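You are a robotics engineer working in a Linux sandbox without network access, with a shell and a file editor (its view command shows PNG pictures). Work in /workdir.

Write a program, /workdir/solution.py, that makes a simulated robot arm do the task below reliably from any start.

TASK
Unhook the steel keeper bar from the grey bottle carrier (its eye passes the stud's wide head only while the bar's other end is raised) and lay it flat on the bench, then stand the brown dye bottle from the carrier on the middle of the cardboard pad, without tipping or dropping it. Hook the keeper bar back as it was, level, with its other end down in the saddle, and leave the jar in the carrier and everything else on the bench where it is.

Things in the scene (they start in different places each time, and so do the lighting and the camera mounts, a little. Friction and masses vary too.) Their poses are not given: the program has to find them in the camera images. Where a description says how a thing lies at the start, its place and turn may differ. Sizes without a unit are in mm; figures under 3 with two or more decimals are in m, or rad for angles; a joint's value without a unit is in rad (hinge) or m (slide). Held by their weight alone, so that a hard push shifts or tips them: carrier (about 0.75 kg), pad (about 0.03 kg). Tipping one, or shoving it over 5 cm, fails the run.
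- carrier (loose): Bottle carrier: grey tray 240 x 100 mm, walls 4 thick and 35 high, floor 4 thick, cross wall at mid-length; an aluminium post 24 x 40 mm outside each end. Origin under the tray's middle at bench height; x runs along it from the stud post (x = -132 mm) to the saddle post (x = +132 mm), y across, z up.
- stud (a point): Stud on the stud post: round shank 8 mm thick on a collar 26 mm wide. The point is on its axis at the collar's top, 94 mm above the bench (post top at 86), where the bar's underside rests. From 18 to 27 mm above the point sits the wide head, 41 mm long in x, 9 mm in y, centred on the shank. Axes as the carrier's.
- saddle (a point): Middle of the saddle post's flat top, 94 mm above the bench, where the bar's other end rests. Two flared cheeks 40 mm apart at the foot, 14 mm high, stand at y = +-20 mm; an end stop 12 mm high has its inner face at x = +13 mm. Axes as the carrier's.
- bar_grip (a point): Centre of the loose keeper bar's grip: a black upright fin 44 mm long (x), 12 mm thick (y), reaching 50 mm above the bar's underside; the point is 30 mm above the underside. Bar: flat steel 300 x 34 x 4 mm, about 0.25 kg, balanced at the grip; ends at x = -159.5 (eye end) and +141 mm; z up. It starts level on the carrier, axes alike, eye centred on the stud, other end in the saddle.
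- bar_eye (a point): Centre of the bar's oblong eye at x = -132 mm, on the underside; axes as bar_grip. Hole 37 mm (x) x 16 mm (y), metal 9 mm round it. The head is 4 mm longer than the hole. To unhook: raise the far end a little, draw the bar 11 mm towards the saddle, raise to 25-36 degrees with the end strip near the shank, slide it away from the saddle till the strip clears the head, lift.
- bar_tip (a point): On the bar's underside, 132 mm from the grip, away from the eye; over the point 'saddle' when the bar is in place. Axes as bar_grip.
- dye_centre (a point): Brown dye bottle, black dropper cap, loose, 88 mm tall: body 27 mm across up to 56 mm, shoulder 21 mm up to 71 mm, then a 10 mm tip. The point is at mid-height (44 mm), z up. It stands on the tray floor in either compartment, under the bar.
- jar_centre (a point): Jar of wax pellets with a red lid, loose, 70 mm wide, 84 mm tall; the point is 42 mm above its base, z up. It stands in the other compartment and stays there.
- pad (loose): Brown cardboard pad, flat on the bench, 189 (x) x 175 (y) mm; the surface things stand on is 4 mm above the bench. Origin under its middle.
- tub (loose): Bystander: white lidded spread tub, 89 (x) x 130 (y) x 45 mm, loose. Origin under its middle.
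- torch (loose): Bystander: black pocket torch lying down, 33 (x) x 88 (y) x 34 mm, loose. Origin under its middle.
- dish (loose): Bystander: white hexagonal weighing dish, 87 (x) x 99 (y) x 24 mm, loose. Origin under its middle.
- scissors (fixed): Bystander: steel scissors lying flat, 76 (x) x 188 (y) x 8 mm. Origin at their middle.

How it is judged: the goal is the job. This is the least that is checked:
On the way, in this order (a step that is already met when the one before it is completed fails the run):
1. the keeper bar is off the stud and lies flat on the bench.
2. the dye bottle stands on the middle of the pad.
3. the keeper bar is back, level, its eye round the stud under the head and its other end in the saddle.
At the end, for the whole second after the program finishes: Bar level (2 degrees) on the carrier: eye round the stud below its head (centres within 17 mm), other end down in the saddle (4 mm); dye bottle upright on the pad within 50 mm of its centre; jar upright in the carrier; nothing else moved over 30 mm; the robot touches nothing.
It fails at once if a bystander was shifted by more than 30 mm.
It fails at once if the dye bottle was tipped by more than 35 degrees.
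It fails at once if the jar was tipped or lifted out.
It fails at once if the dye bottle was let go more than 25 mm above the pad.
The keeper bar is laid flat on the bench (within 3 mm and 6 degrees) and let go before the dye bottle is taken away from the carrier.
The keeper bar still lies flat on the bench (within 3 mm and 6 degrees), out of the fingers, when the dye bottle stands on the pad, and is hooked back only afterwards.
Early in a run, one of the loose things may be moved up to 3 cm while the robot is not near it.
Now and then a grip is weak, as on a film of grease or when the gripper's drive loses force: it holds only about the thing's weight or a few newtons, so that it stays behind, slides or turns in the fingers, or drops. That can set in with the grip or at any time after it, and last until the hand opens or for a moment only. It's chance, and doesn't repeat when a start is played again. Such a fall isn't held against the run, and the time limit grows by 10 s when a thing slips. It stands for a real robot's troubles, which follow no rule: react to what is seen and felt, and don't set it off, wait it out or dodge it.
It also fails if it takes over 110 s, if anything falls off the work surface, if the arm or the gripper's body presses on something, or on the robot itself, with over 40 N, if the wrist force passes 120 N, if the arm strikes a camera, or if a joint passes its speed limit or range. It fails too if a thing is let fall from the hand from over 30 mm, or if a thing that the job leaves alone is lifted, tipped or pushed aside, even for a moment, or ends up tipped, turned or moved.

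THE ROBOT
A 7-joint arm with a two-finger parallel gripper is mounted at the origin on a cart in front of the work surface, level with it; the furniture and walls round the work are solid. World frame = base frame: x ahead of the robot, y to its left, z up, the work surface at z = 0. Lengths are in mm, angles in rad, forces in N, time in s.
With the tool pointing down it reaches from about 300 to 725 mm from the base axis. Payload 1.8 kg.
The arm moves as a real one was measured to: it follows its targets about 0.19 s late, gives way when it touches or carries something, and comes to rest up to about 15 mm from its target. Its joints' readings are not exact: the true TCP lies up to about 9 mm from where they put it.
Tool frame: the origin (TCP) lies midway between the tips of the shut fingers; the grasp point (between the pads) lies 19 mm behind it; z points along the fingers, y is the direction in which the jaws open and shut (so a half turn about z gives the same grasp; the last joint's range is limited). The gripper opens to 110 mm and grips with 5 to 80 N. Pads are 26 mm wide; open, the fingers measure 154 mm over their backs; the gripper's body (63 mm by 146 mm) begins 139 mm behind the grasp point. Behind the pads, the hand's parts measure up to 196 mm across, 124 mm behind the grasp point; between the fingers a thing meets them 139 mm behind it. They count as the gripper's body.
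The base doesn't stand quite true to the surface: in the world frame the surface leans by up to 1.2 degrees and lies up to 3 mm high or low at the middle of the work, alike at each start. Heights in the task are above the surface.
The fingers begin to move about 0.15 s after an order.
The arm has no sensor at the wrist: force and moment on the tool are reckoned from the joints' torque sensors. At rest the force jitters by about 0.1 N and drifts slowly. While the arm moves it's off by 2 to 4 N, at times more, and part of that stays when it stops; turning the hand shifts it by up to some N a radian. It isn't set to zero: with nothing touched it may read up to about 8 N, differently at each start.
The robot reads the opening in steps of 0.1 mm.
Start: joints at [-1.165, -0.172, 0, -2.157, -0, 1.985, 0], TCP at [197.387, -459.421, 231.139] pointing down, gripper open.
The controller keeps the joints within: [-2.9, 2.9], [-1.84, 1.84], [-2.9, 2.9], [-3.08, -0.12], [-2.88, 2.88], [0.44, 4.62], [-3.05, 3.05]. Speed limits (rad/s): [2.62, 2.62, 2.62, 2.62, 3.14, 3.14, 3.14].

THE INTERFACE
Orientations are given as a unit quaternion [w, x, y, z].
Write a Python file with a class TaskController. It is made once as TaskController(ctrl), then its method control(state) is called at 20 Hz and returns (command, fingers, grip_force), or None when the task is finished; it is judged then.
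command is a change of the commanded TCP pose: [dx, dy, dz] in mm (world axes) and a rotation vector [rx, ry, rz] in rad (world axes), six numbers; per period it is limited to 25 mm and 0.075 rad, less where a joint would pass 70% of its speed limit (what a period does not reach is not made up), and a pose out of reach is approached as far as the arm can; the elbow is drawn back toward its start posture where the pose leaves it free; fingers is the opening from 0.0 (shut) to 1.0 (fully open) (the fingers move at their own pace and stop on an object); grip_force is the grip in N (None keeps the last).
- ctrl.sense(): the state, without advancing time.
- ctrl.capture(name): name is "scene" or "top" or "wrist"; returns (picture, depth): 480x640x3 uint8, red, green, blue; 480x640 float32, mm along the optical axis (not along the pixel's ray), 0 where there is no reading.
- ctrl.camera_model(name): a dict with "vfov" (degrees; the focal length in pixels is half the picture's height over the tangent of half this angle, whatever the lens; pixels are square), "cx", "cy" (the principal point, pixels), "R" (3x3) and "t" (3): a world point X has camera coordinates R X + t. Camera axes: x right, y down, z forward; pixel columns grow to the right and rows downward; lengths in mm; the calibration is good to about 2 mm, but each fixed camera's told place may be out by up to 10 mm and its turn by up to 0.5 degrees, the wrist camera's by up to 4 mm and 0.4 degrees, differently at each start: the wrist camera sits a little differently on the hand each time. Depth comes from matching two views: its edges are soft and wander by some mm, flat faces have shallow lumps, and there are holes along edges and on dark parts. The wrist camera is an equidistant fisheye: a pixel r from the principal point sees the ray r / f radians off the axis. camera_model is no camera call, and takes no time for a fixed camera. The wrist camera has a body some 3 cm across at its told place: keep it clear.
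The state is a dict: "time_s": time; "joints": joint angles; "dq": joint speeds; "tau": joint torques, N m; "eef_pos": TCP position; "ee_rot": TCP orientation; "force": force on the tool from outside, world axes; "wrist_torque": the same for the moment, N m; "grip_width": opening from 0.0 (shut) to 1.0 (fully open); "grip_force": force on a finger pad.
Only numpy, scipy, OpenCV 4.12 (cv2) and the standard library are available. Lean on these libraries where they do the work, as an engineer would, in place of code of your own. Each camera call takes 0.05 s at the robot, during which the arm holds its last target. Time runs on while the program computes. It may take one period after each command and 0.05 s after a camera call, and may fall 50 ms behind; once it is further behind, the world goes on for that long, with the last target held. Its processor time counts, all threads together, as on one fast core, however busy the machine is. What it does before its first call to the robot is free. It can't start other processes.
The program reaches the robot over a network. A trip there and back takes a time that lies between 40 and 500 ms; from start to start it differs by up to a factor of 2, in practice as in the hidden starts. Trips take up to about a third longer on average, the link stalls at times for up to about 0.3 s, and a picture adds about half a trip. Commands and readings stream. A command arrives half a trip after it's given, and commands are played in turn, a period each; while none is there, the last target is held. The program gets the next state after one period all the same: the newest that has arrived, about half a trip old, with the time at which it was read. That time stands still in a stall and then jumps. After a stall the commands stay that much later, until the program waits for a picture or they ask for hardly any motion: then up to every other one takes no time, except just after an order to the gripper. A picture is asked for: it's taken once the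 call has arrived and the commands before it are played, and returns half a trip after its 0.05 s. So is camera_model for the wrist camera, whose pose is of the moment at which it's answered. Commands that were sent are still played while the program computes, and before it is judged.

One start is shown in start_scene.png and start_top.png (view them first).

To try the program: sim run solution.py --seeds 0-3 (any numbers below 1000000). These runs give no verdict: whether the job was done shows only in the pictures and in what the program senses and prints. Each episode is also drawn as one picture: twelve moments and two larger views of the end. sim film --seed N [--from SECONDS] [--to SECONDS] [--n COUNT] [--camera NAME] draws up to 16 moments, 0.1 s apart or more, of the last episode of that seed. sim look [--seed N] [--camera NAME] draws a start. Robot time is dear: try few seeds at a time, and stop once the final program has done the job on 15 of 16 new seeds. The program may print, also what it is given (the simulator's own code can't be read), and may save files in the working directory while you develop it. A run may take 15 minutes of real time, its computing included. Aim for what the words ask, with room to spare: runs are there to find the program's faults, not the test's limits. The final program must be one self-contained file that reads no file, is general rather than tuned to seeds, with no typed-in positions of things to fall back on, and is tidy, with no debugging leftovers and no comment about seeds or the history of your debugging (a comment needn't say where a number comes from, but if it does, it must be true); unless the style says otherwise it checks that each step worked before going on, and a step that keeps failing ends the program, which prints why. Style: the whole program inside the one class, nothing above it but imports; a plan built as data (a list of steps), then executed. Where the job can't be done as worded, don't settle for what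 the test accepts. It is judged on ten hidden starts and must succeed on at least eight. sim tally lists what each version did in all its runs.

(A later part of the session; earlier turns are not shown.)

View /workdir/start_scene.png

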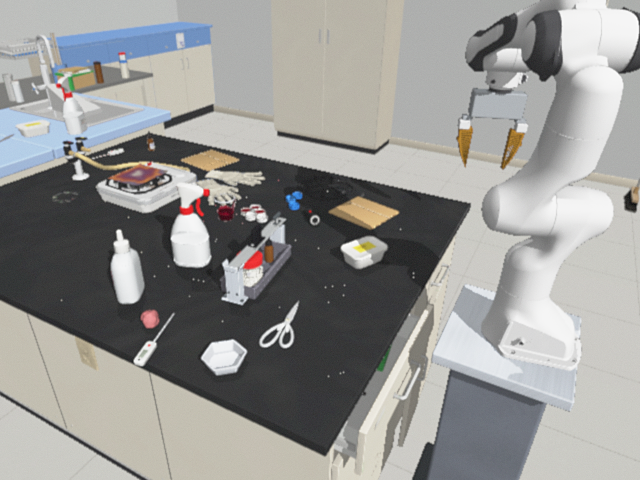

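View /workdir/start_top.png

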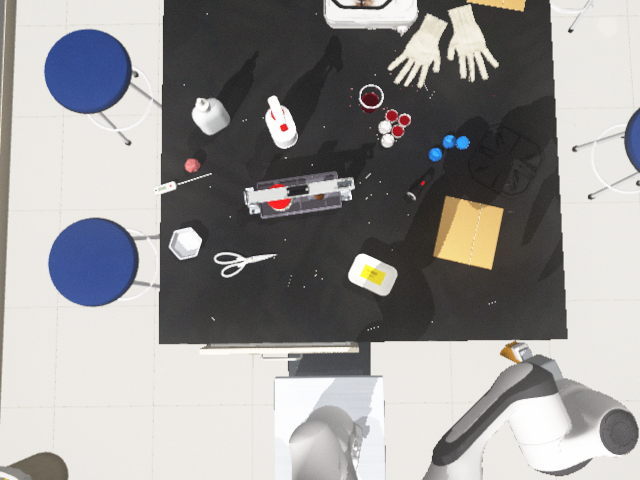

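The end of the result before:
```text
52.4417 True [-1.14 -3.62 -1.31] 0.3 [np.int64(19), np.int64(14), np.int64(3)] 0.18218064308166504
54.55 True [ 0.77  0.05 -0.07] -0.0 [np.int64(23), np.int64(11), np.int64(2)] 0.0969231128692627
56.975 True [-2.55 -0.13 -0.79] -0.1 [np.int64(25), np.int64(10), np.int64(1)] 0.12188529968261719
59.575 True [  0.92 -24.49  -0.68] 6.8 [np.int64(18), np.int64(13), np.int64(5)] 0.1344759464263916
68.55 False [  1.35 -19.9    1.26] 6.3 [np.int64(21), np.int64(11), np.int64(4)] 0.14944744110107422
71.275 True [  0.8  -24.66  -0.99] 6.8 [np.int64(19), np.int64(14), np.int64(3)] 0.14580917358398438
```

```bash
cd /workdir; rm -f d/r2205* d/r2207*; mkf(){ cat solution.py wrap.txt > $1; python3 -c "import sys;print(open('fake.txt').read()%sys.argv[1])" "$2" >> $1; }
mkf dev1.py "[('unhook_bar','s.path_place()>4.8 and s.height(s.goal)>214',999),('hook_bar','s.height(s.goal)>60',2),('hook_bar','s.on_stud()',999),('hook_bar','s.on_stud() and s.path_place()<5.2',999)]"
sim run dev1.py --seeds 108 | grep -v -e "held d"
```

```text
seed 108: ran (78.4 s, 2.94 s of it while the program computed)
  peaks (forces smoothed over 0.04 s; joint_speed as a share of its limit): {'wrist_N': 5.52, 'joint_speed': 0.39}
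  printed:
    0.0 == survey
    0.3 pad [ 532. -304.]
    0.8 == grip_bar
    3.5 stud d [0.1, 0.6, 0.5, 0.6, 0.0, -0.4] eye [-18.6, -0.7, -0.5] 0.0 True
    5.9 s: could not grip the bar: the grip on the bar is weak
    7.1 == grip_bar
    10.8 stud d [0.9, 0.1, -0.4, -0.0, 0.1, 0.3] eye [-18.5, 0.2, -0.5] -0.0 True
    10.8 == unhook_bar
    12.5 stud d [0.4, -0.2, 0.2, 0.0, -0.0, 0.1] eye [-9.7, 0.0, 4.6] 10.0 True
    15.3 stud d [-0.2, 0.2, 0.5, 0.1, 0.0, -0.1] eye [-7.5, -0.3, 9.6] 35.0 True
    16.9 FAKE
    16.9 WEAK 18.0 9.5
    17.8 stud d [-0.5, 0.0, -0.2, 0.0, 0.0, -0.0] eye [-27.4, 0.1, 27.4] 35.0 True
    17.8 == lay_bar
    18.3 spot [676.14  13.93   1.44] clear 55
    23.1 strong 18.0 9.5
    24.9 == pick_bottle
    27.0 bottle at [-2.6  2. ]
    30.5 bottle d [-0.0, 0.0, 0.0, 0.0, 0.0, 0.0] -0.5008774
    30.5 == place_bottle
    34.3 bottle d [-0.0, 0.0, 0.0, 0.0, 0.0, 0.0] -0.25497437
    34.3 pad [ 514. -313.]
    38.0 bottle at [-0.9  0.1]
    38.0 == grip_bar
    42.5 s: could not grip the bar again: the grip on the bar is weak
    43.8 == grip_bar
    47.1 == hook_bar
    47.6 FAKE
    47.6 WEAK 18.0 9.5
    47.7 strong 60.0 9.5
    48.6 stud d [0.3, -3.7, -0.9, -0.2, 0.0, 0.4] eye [-58.6, -134.3, 3.9] 0.0 True
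    50.8 stud d [0.6, 3.8, 1.1, 0.2, -0.1, -0.6] eye [-28.1, -3.9, 42.4] 34.9 True
    52.7 FAKE
    52.8 WEAK 18.0 9.5
    53.2 stud d [-1.1, -0.3, -0.4, 0.0, 0.0, 0.2] eye [-26.8, 0.3, 10.6] 35.0 True
    53.2 s: could not hook the bar: the bar slips in the fingers
    58.6 strong 18.0 9.5
    59.8 == grip_bar
    63.3 == hook_bar
    65.9 stud d [0.8, 0.1, 0.6, -0.0, -0.0, 0.0] eye [-28.7, -0.6, 42.4] 34.8 True
    68.2 stud d [-0.8, -0.1, -0.5, 0.0, 0.0, -0.0] eye [-27.2, 0.1, 10.5] 35.1 True
    69.5 FAKE
    69.5 WEAK 18.0 9.5
    69.9 stud d [0.9, 0.1, 0.4, -0.0, 0.0, 0.0] eye [-8.6, -0.1, 9.6] 35.1 True
    72.7 stud d [-0.2, -0.2, -0.6, -0.1, 0.0, 0.1] eye [-8.8, 0.6, 6.6] 9.8 True
    75.1 strong 18.0 9.5
    76.9 stud d [-0.2, -0.0, 0.3, -0.0, 0.0, 0.1] eye [-18.3, 0.0, -0.3] 0.0 True
    Done: the bottle is on the pad and the bar is hooked back.
    d/r221067906.pk
seed 108 drawn, picture: /workdir/pics/film_38_108.png
1 run
```

```bash
cd /workdir; for r in 200-203 204-207 208-211 212-215; do sim run solution.py --seeds $r | grep -v -e drawn -e printed; done; python3 - <<'E'
import cv2,glob,numpy as np
for h in (0,1):
    ims=[]
    for s in range(200+8*h,208+8*h):
        a=cv2.imread(sorted(glob.glob(f'pics/film_*_{s}.png'))[-1])
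        b=np.vstack([a[0:225,0:300],a[450:675,900:1200]])
        c=np.hstack([b,a[675:,120:480],a[675:,720:1080]]);cv2.putText(c,str(s),(310,30),0,.8,(0,255,255),2);ims.append(c)
    cv2.imwrite(f'e{h}.png',np.vstack([np.hstack(ims[i:i+2]) for i in range(0,8,2)]))
E
```

View /workdir/e0.png

View /workdir/e1.png

```text
seed 200: ran (55.27 s, 1.81 s of it while the program computed)
  peaks (forces smoothed over 0.04 s; joint_speed as a share of its limit): {'wrist_N': 4.74, 'joint_speed': 0.39}
    Done: the bottle is on the pad and the bar is hooked back.
seed 201: ran (57.3 s, 1.93 s of it while the program computed)
  peaks (forces smoothed over 0.04 s; joint_speed as a share of its limit): {'wrist_N': 6.57, 'joint_speed': 0.34}
    Done: the bottle is on the pad and the bar is hooked back.
seed 202: ran (55.98 s, 1.94 s of it while the program computed)
  peaks (forces smoothed over 0.04 s; joint_speed as a share of its limit): {'wrist_N': 5.4, 'joint_speed': 0.33}
    Done: the bottle is on the pad and the bar is hooked back.
seed 203: ran (52.93 s, 1.85 s of it while the program computed)
  peaks (forces smoothed over 0.04 s; joint_speed as a share of its limit): {'wrist_N': 5.79, 'joint_speed': 0.4}
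    Done: the bottle is on the pad and the bar is hooked back.
4 run
seed 204: ran (56.29 s, 2.11 s of it while the program computed)
  peaks (forces smoothed over 0.04 s; joint_speed as a share of its limit): {'wrist_N': 5.08, 'joint_speed': 0.4}
    Done: the bottle is on the pad and the bar is hooked back.
seed 205: ran (75.12 s, 2.23 s of it while the program computed)
  peaks (forces smoothed over 0.04 s; joint_speed as a share of its limit): {'wrist_N': 4.85, 'joint_speed': 0.39}
    6.7 s: could not grip the bar: the grip on the bar is weak
    32.3 s: could not pick the bottle up: the grip on the bottle is weak
    37.8 s: could not pick the bottle up: the grip on the bottle is weak
    Done: the bottle is on the pad and the bar is hooked back.
seed 206: ran (58.1 s, 2.01 s of it while the program computed)
  peaks (forces smoothed over 0.04 s; joint_speed as a share of its limit): {'wrist_N': 5.41, 'joint_speed': 0.39}
    Done: the bottle is on the pad and the bar is hooked back.
seed 207: ran (57.47 s, 1.97 s of it while the program computed)
  peaks (forces smoothed over 0.04 s; joint_speed as a share of its limit): {'wrist_N': 4.83, 'joint_speed': 0.35}
    Done: the bottle is on the pad and the bar is hooked back.
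4 run
seed 208: ran (54.98 s, 2.11 s of it while the program computed)
  peaks (forces smoothed over 0.04 s; joint_speed as a share of its limit): {'wrist_N': 5.58, 'joint_speed': 0.34}
    Done: the bottle is on the pad and the bar is hooked back.
seed 209: ran (57.4 s, 1.95 s of it while the program computed)
  peaks (forces smoothed over 0.04 s; joint_speed as a share of its limit): {'wrist_N': 4.37, 'joint_speed': 0.42}
    Done: the bottle is on the pad and the bar is hooked back.
seed 210: ran (58.03 s, 1.92 s of it while the program computed)
  peaks (forces smoothed over 0.04 s; joint_speed as a share of its limit): {'wrist_N': 4.69, 'joint_speed': 0.34}
    Done: the bottle is on the pad and the bar is hooked back.
seed 211: ran (53.03 s, 2.1 s of it while the program computed)
  peaks (forces smoothed over 0.04 s; joint_speed as a share of its limit): {'wrist_N': 4.73, 'joint_speed': 0.32}
    Done: the bottle is on the pad and the bar is hooked back.
4 run
seed 212: ran (53.43 s, 1.72 s of it while the program computed)
  peaks (forces smoothed over 0.04 s; joint_speed as a share of its limit): {'wrist_N': 5.74, 'joint_speed': 0.39}
    Done: the bottle is on the pad and the bar is hooked back.
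seed 213: ran (63.35 s, 1.91 s of it while the program computed)
  peaks (forces smoothed over 0.04 s; joint_speed as a share of its limit): {'wrist_N': 5.1, 'joint_speed': 0.36}
    6.6 s: could not grip the bar: the grip on the bar is weak
    29.9 s: could not pick the bottle up: the grip on the bottle is weak
    Done: the bottle is on the pad and the bar is hooked back.
seed 214: ran (59.63 s, 1.99 s of it while the program computed)
  peaks (forces smoothed over 0.04 s; joint_speed as a share of its limit): {'wrist_N': 4.8, 'joint_speed': 0.31}
    39.7 s: could not grip the bar again: the grip on the bar is weak
    Done: the bottle is on the pad and the bar is hooked back.
seed 215: ran (62.49 s, 2.0 s of it while the program computed)
  peaks (forces smoothed over 0.04 s; joint_speed as a share of its limit): {'wrist_N': 3.99, 'joint_speed': 0.3}
    41.2 s: could not hook the bar: the bar dropped out of the fingers
    Done: the bottle is on the pad and the bar is hooked back.
4 run
```

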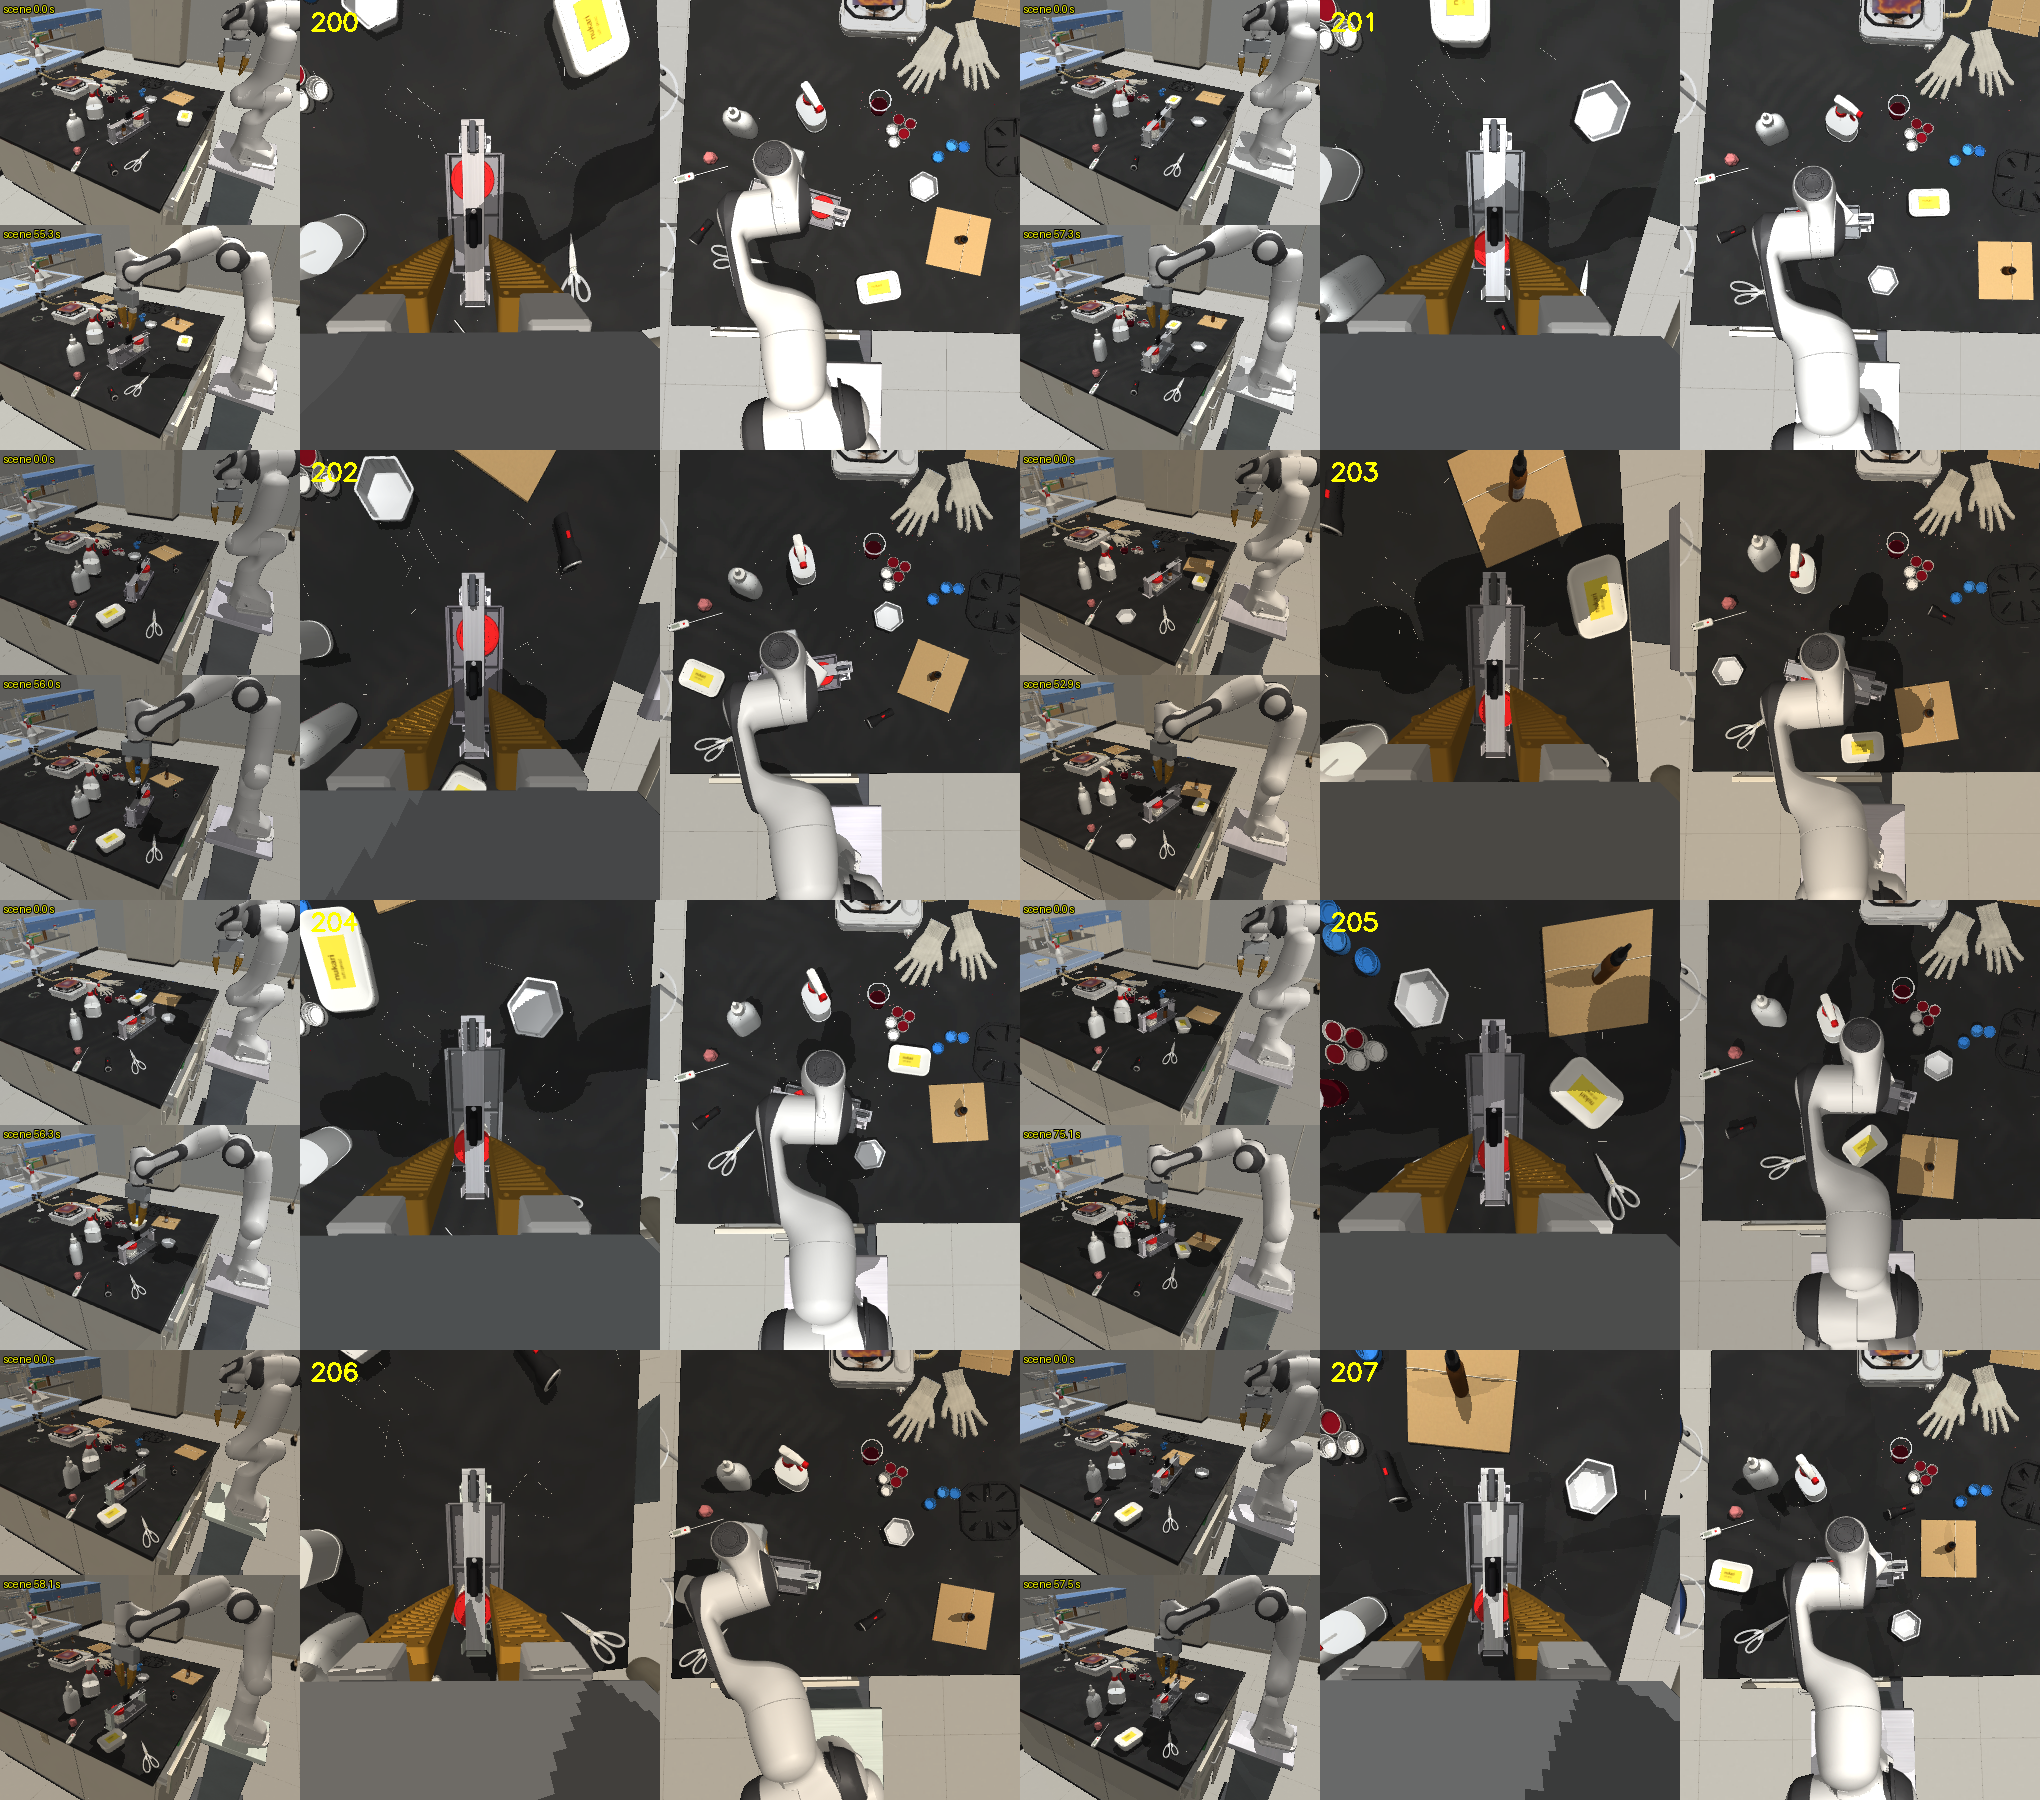

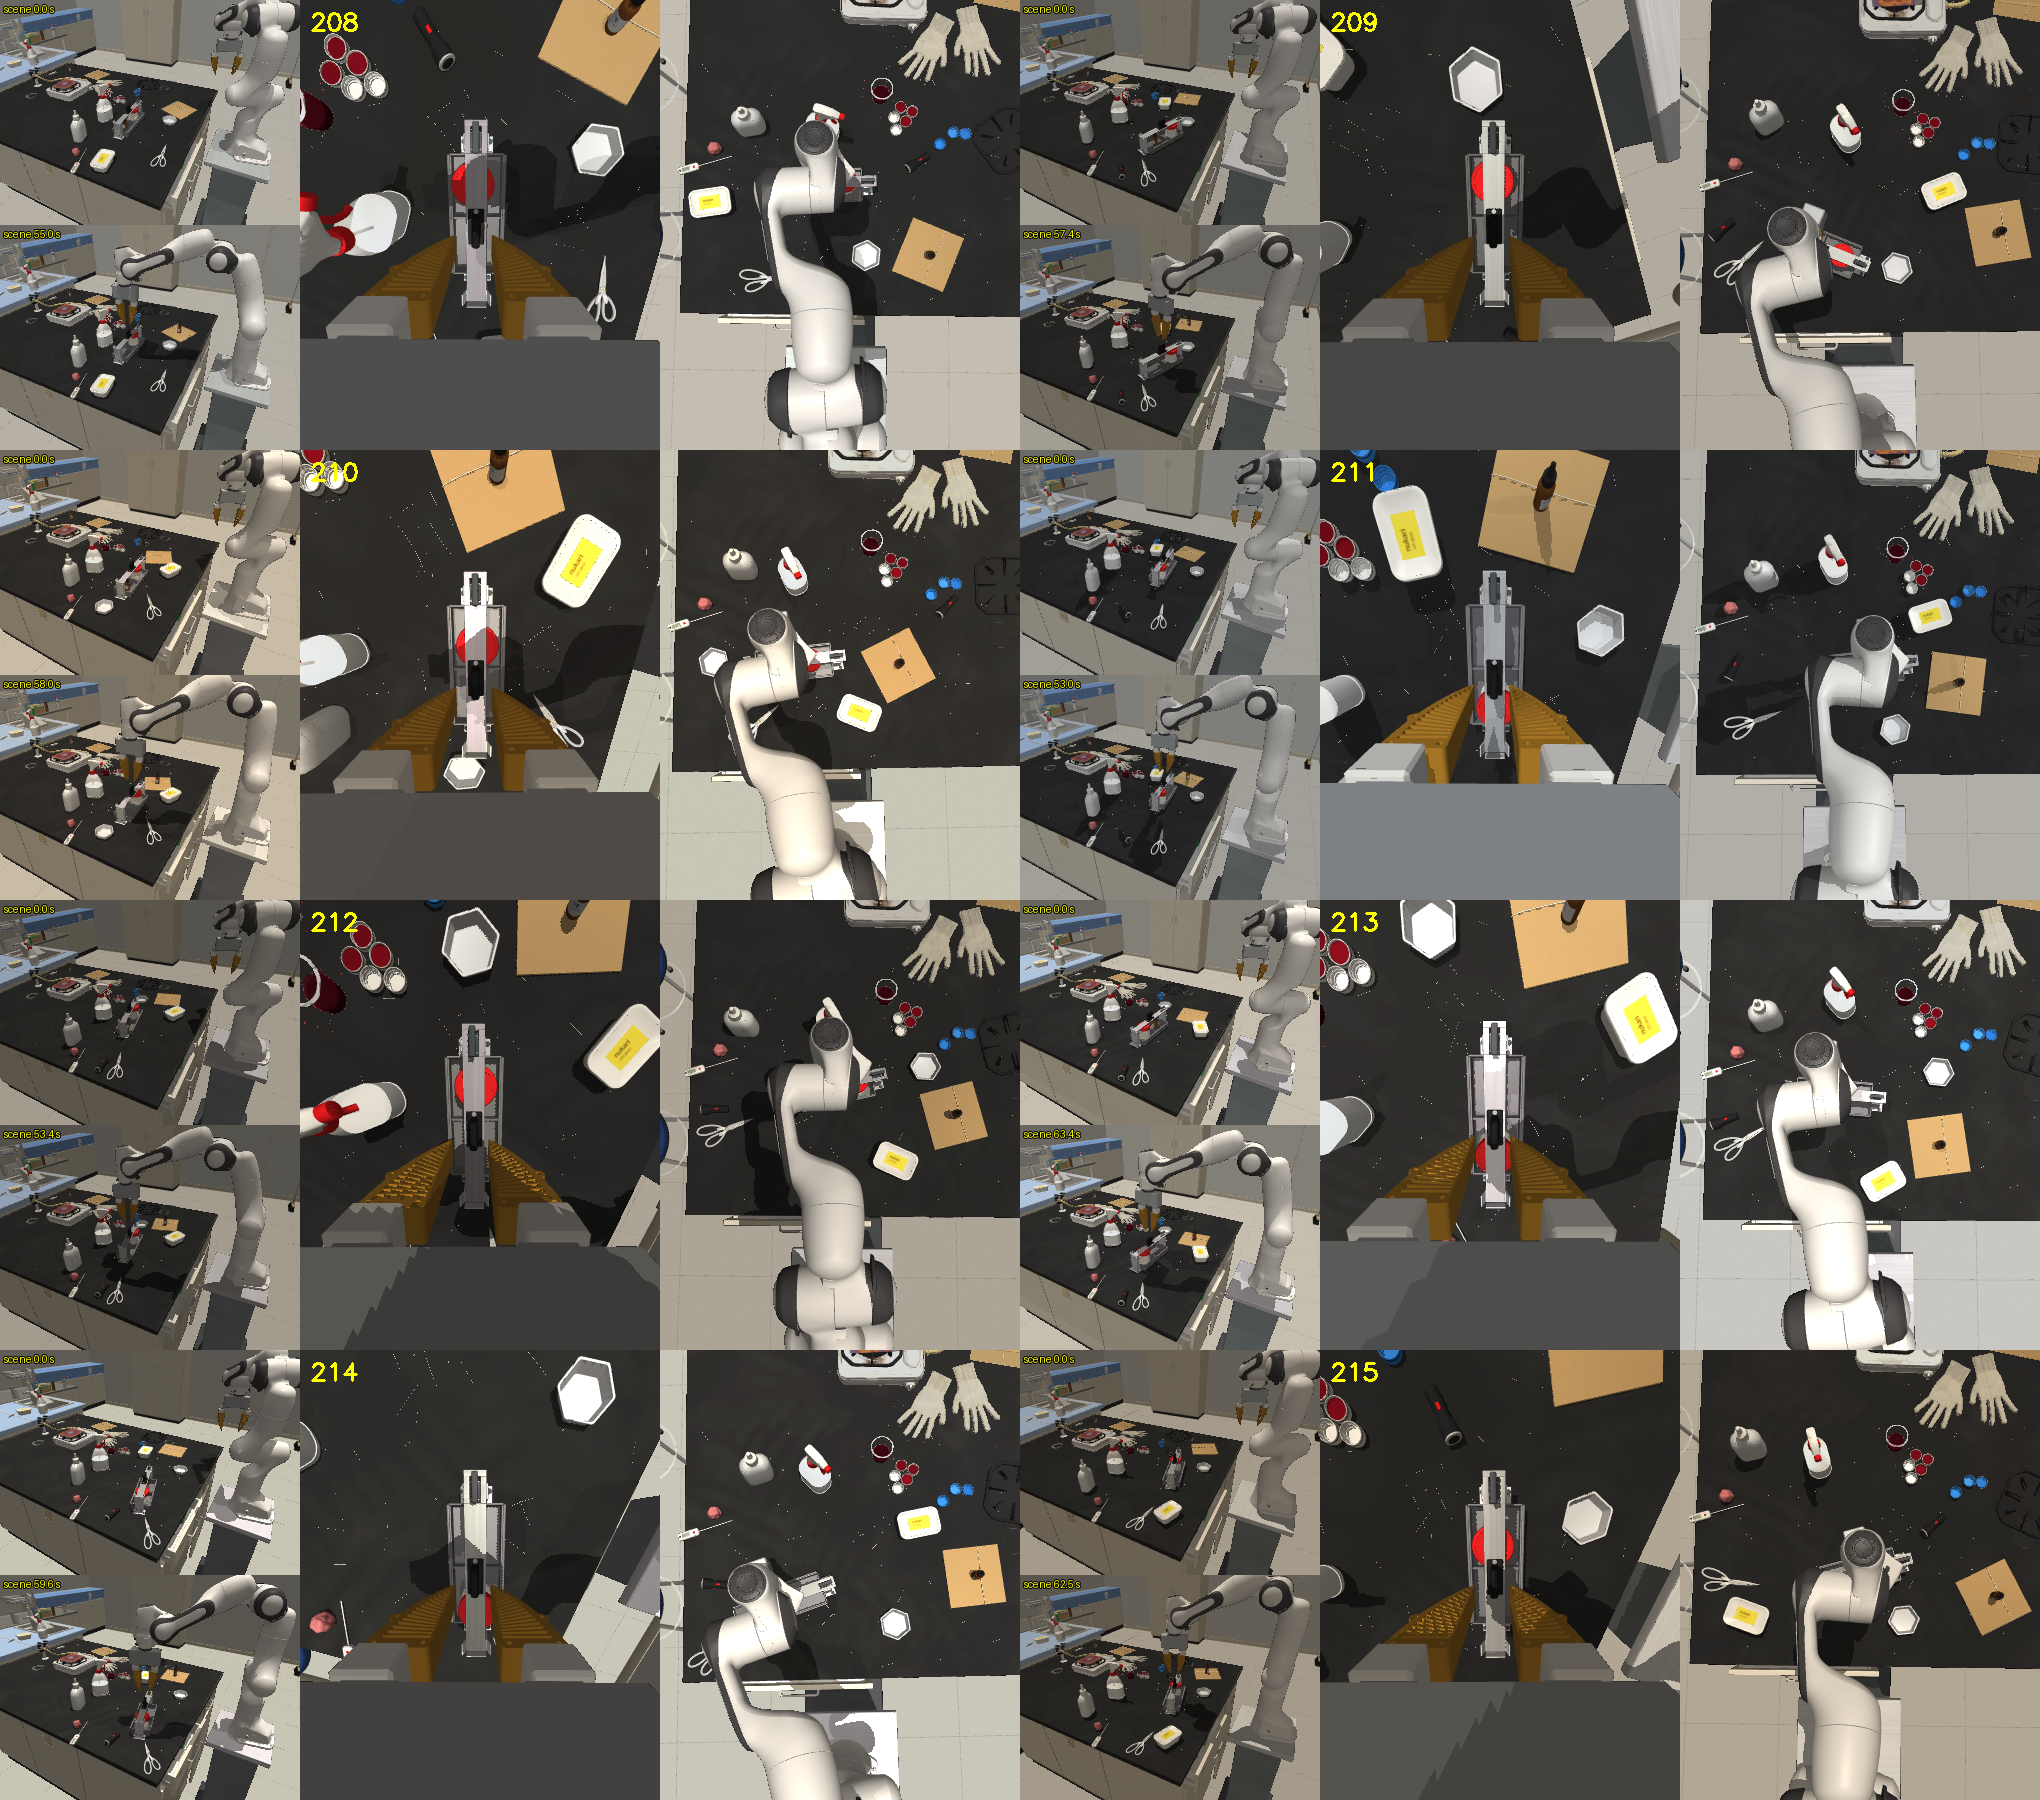

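```bash
cd /workdir; sim film --seed 215 --from 39.8 --to 42 --n 8 --camera scene | tee o1; cp $(grep -o '/workdir/pics/.*png' o1) m.png; sim tally | tail -n 12; grep -n -i -e seed -e pickle -e "open(" solution.py; wc -l solution.py
```

View /workdir/m.png

```text
picture: /workdir/pics/part_0_215.png
version 6, dev.py: 1 runs, on seeds 0; peak wrist force 4 N, highest fall 0 mm, largest shift of a thing to be left alone 0 mm
version 7, dev.py: 4 runs, on seeds 1-4; peak wrist force 6 N, highest fall 0 mm, largest shift of a thing to be left alone 0 mm
version 8, dev1.py: 1 runs, on seeds 5; peak wrist force 7 N, highest fall 42 mm, largest shift of a thing to be left alone 0 mm
version 9, dev2.py: 1 runs, on seeds 6; peak wrist force 5 N, highest fall 55 mm, largest shift of a thing to be left alone 0 mm
version 10, dev3.py: 1 runs, on seeds 7; peak wrist force 4 N, highest fall 84 mm, largest shift of a thing to be left alone 0 mm
version 11, dev.py: 4 runs, on seeds 8-11; peak wrist force 6 N, highest fall 0 mm, largest shift of a thing to be left alone 0 mm
version 12, dev1.py: 1 runs, on seeds 12; peak wrist force 5 N, highest fall 36 mm, largest shift of a thing to be left alone 0 mm
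version 13, solution.py: 16 runs, on seeds 100-115; peak wrist force 10 N, highest fall 0 mm, largest shift of a thing to be left alone 0 mm
version 14, dev1.py: 1 runs, on seeds 108; peak wrist force 5 N, highest fall 0 mm, largest shift of a thing to be left alone 0 mm
version 15, dev2.py: 1 runs, on seeds 111; peak wrist force 5 N, highest fall 0 mm, largest shift of a thing to be left alone 0 mm
version 16, dev1.py: 1 runs, on seeds 108; peak wrist force 6 N, highest fall 0 mm, largest shift of a thing to be left alone 0 mm
version 17, solution.py as it stands: 16 runs, on seeds 200-215; peak wrist force 7 N, highest fall 6 mm, largest shift of a thing to be left alone 0 mm
951 solution.py
```

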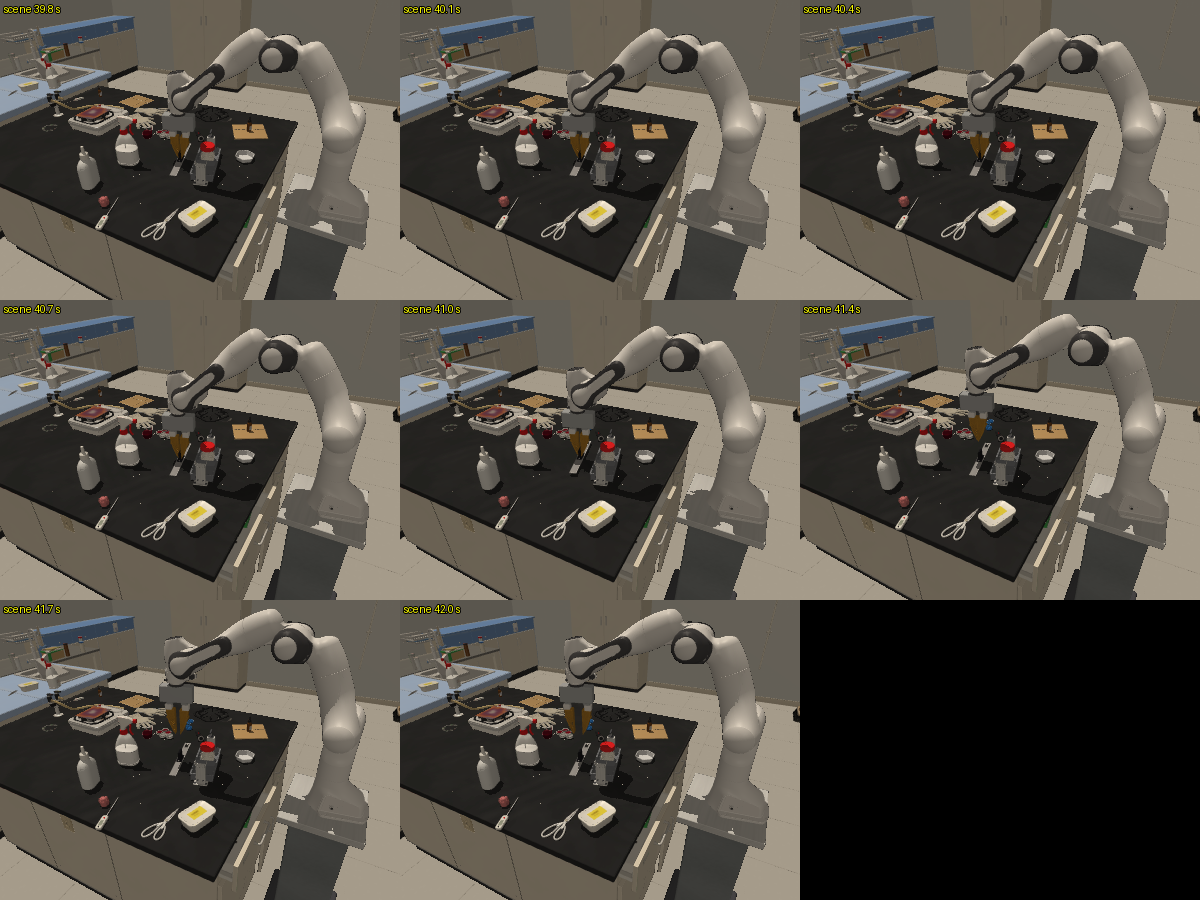

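```bash
cd /workdir && python3 -c "
import ast
t=ast.parse(open('solution.py').read())
print([type(n).__name__ for n in t.body])" && wc -l solution.py && grep -niE 'seed|pickle|open\(|imwrite|np\.save|np\.load' solution.py; sim tally | tail -25
```

```text
['Import', 'ImportFrom', 'Import', 'Import', 'ImportFrom', 'ImportFrom', 'ImportFrom', 'ClassDef']
951 solution.py
versions 1-5: 6 runs
version 6, dev.py: 1 runs, on seeds 0; peak wrist force 4 N, highest fall 0 mm, largest shift of a thing to be left alone 0 mm
version 7, dev.py: 4 runs, on seeds 1-4; peak wrist force 6 N, highest fall 0 mm, largest shift of a thing to be left alone 0 mm
version 8, dev1.py: 1 runs, on seeds 5; peak wrist force 7 N, highest fall 42 mm, largest shift of a thing to be left alone 0 mm
version 9, dev2.py: 1 runs, on seeds 6; peak wrist force 5 N, highest fall 55 mm, largest shift of a thing to be left alone 0 mm
version 10, dev3.py: 1 runs, on seeds 7; peak wrist force 4 N, highest fall 84 mm, largest shift of a thing to be left alone 0 mm
version 11, dev.py: 4 runs, on seeds 8-11; peak wrist force 6 N, highest fall 0 mm, largest shift of a thing to be left alone 0 mm
version 12, dev1.py: 1 runs, on seeds 12; peak wrist force 5 N, highest fall 36 mm, largest shift of a thing to be left alone 0 mm
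version 13, solution.py: 16 runs, on seeds 100-115; peak wrist force 10 N, highest fall 0 mm, largest shift of a thing to be left alone 0 mm
version 14, dev1.py: 1 runs, on seeds 108; peak wrist force 5 N, highest fall 0 mm, largest shift of a thing to be left alone 0 mm
version 15, dev2.py: 1 runs, on seeds 111; peak wrist force 5 N, highest fall 0 mm, largest shift of a thing to be left alone 0 mm
version 16, dev1.py: 1 runs, on seeds 108; peak wrist force 6 N, highest fall 0 mm, largest shift of a thing to be left alone 0 mm
version 17, solution.py as it stands: 16 runs, on seeds 200-215; peak wrist force 7 N, highest fall 6 mm, largest shift of a thing to be left alone 0 mm
```

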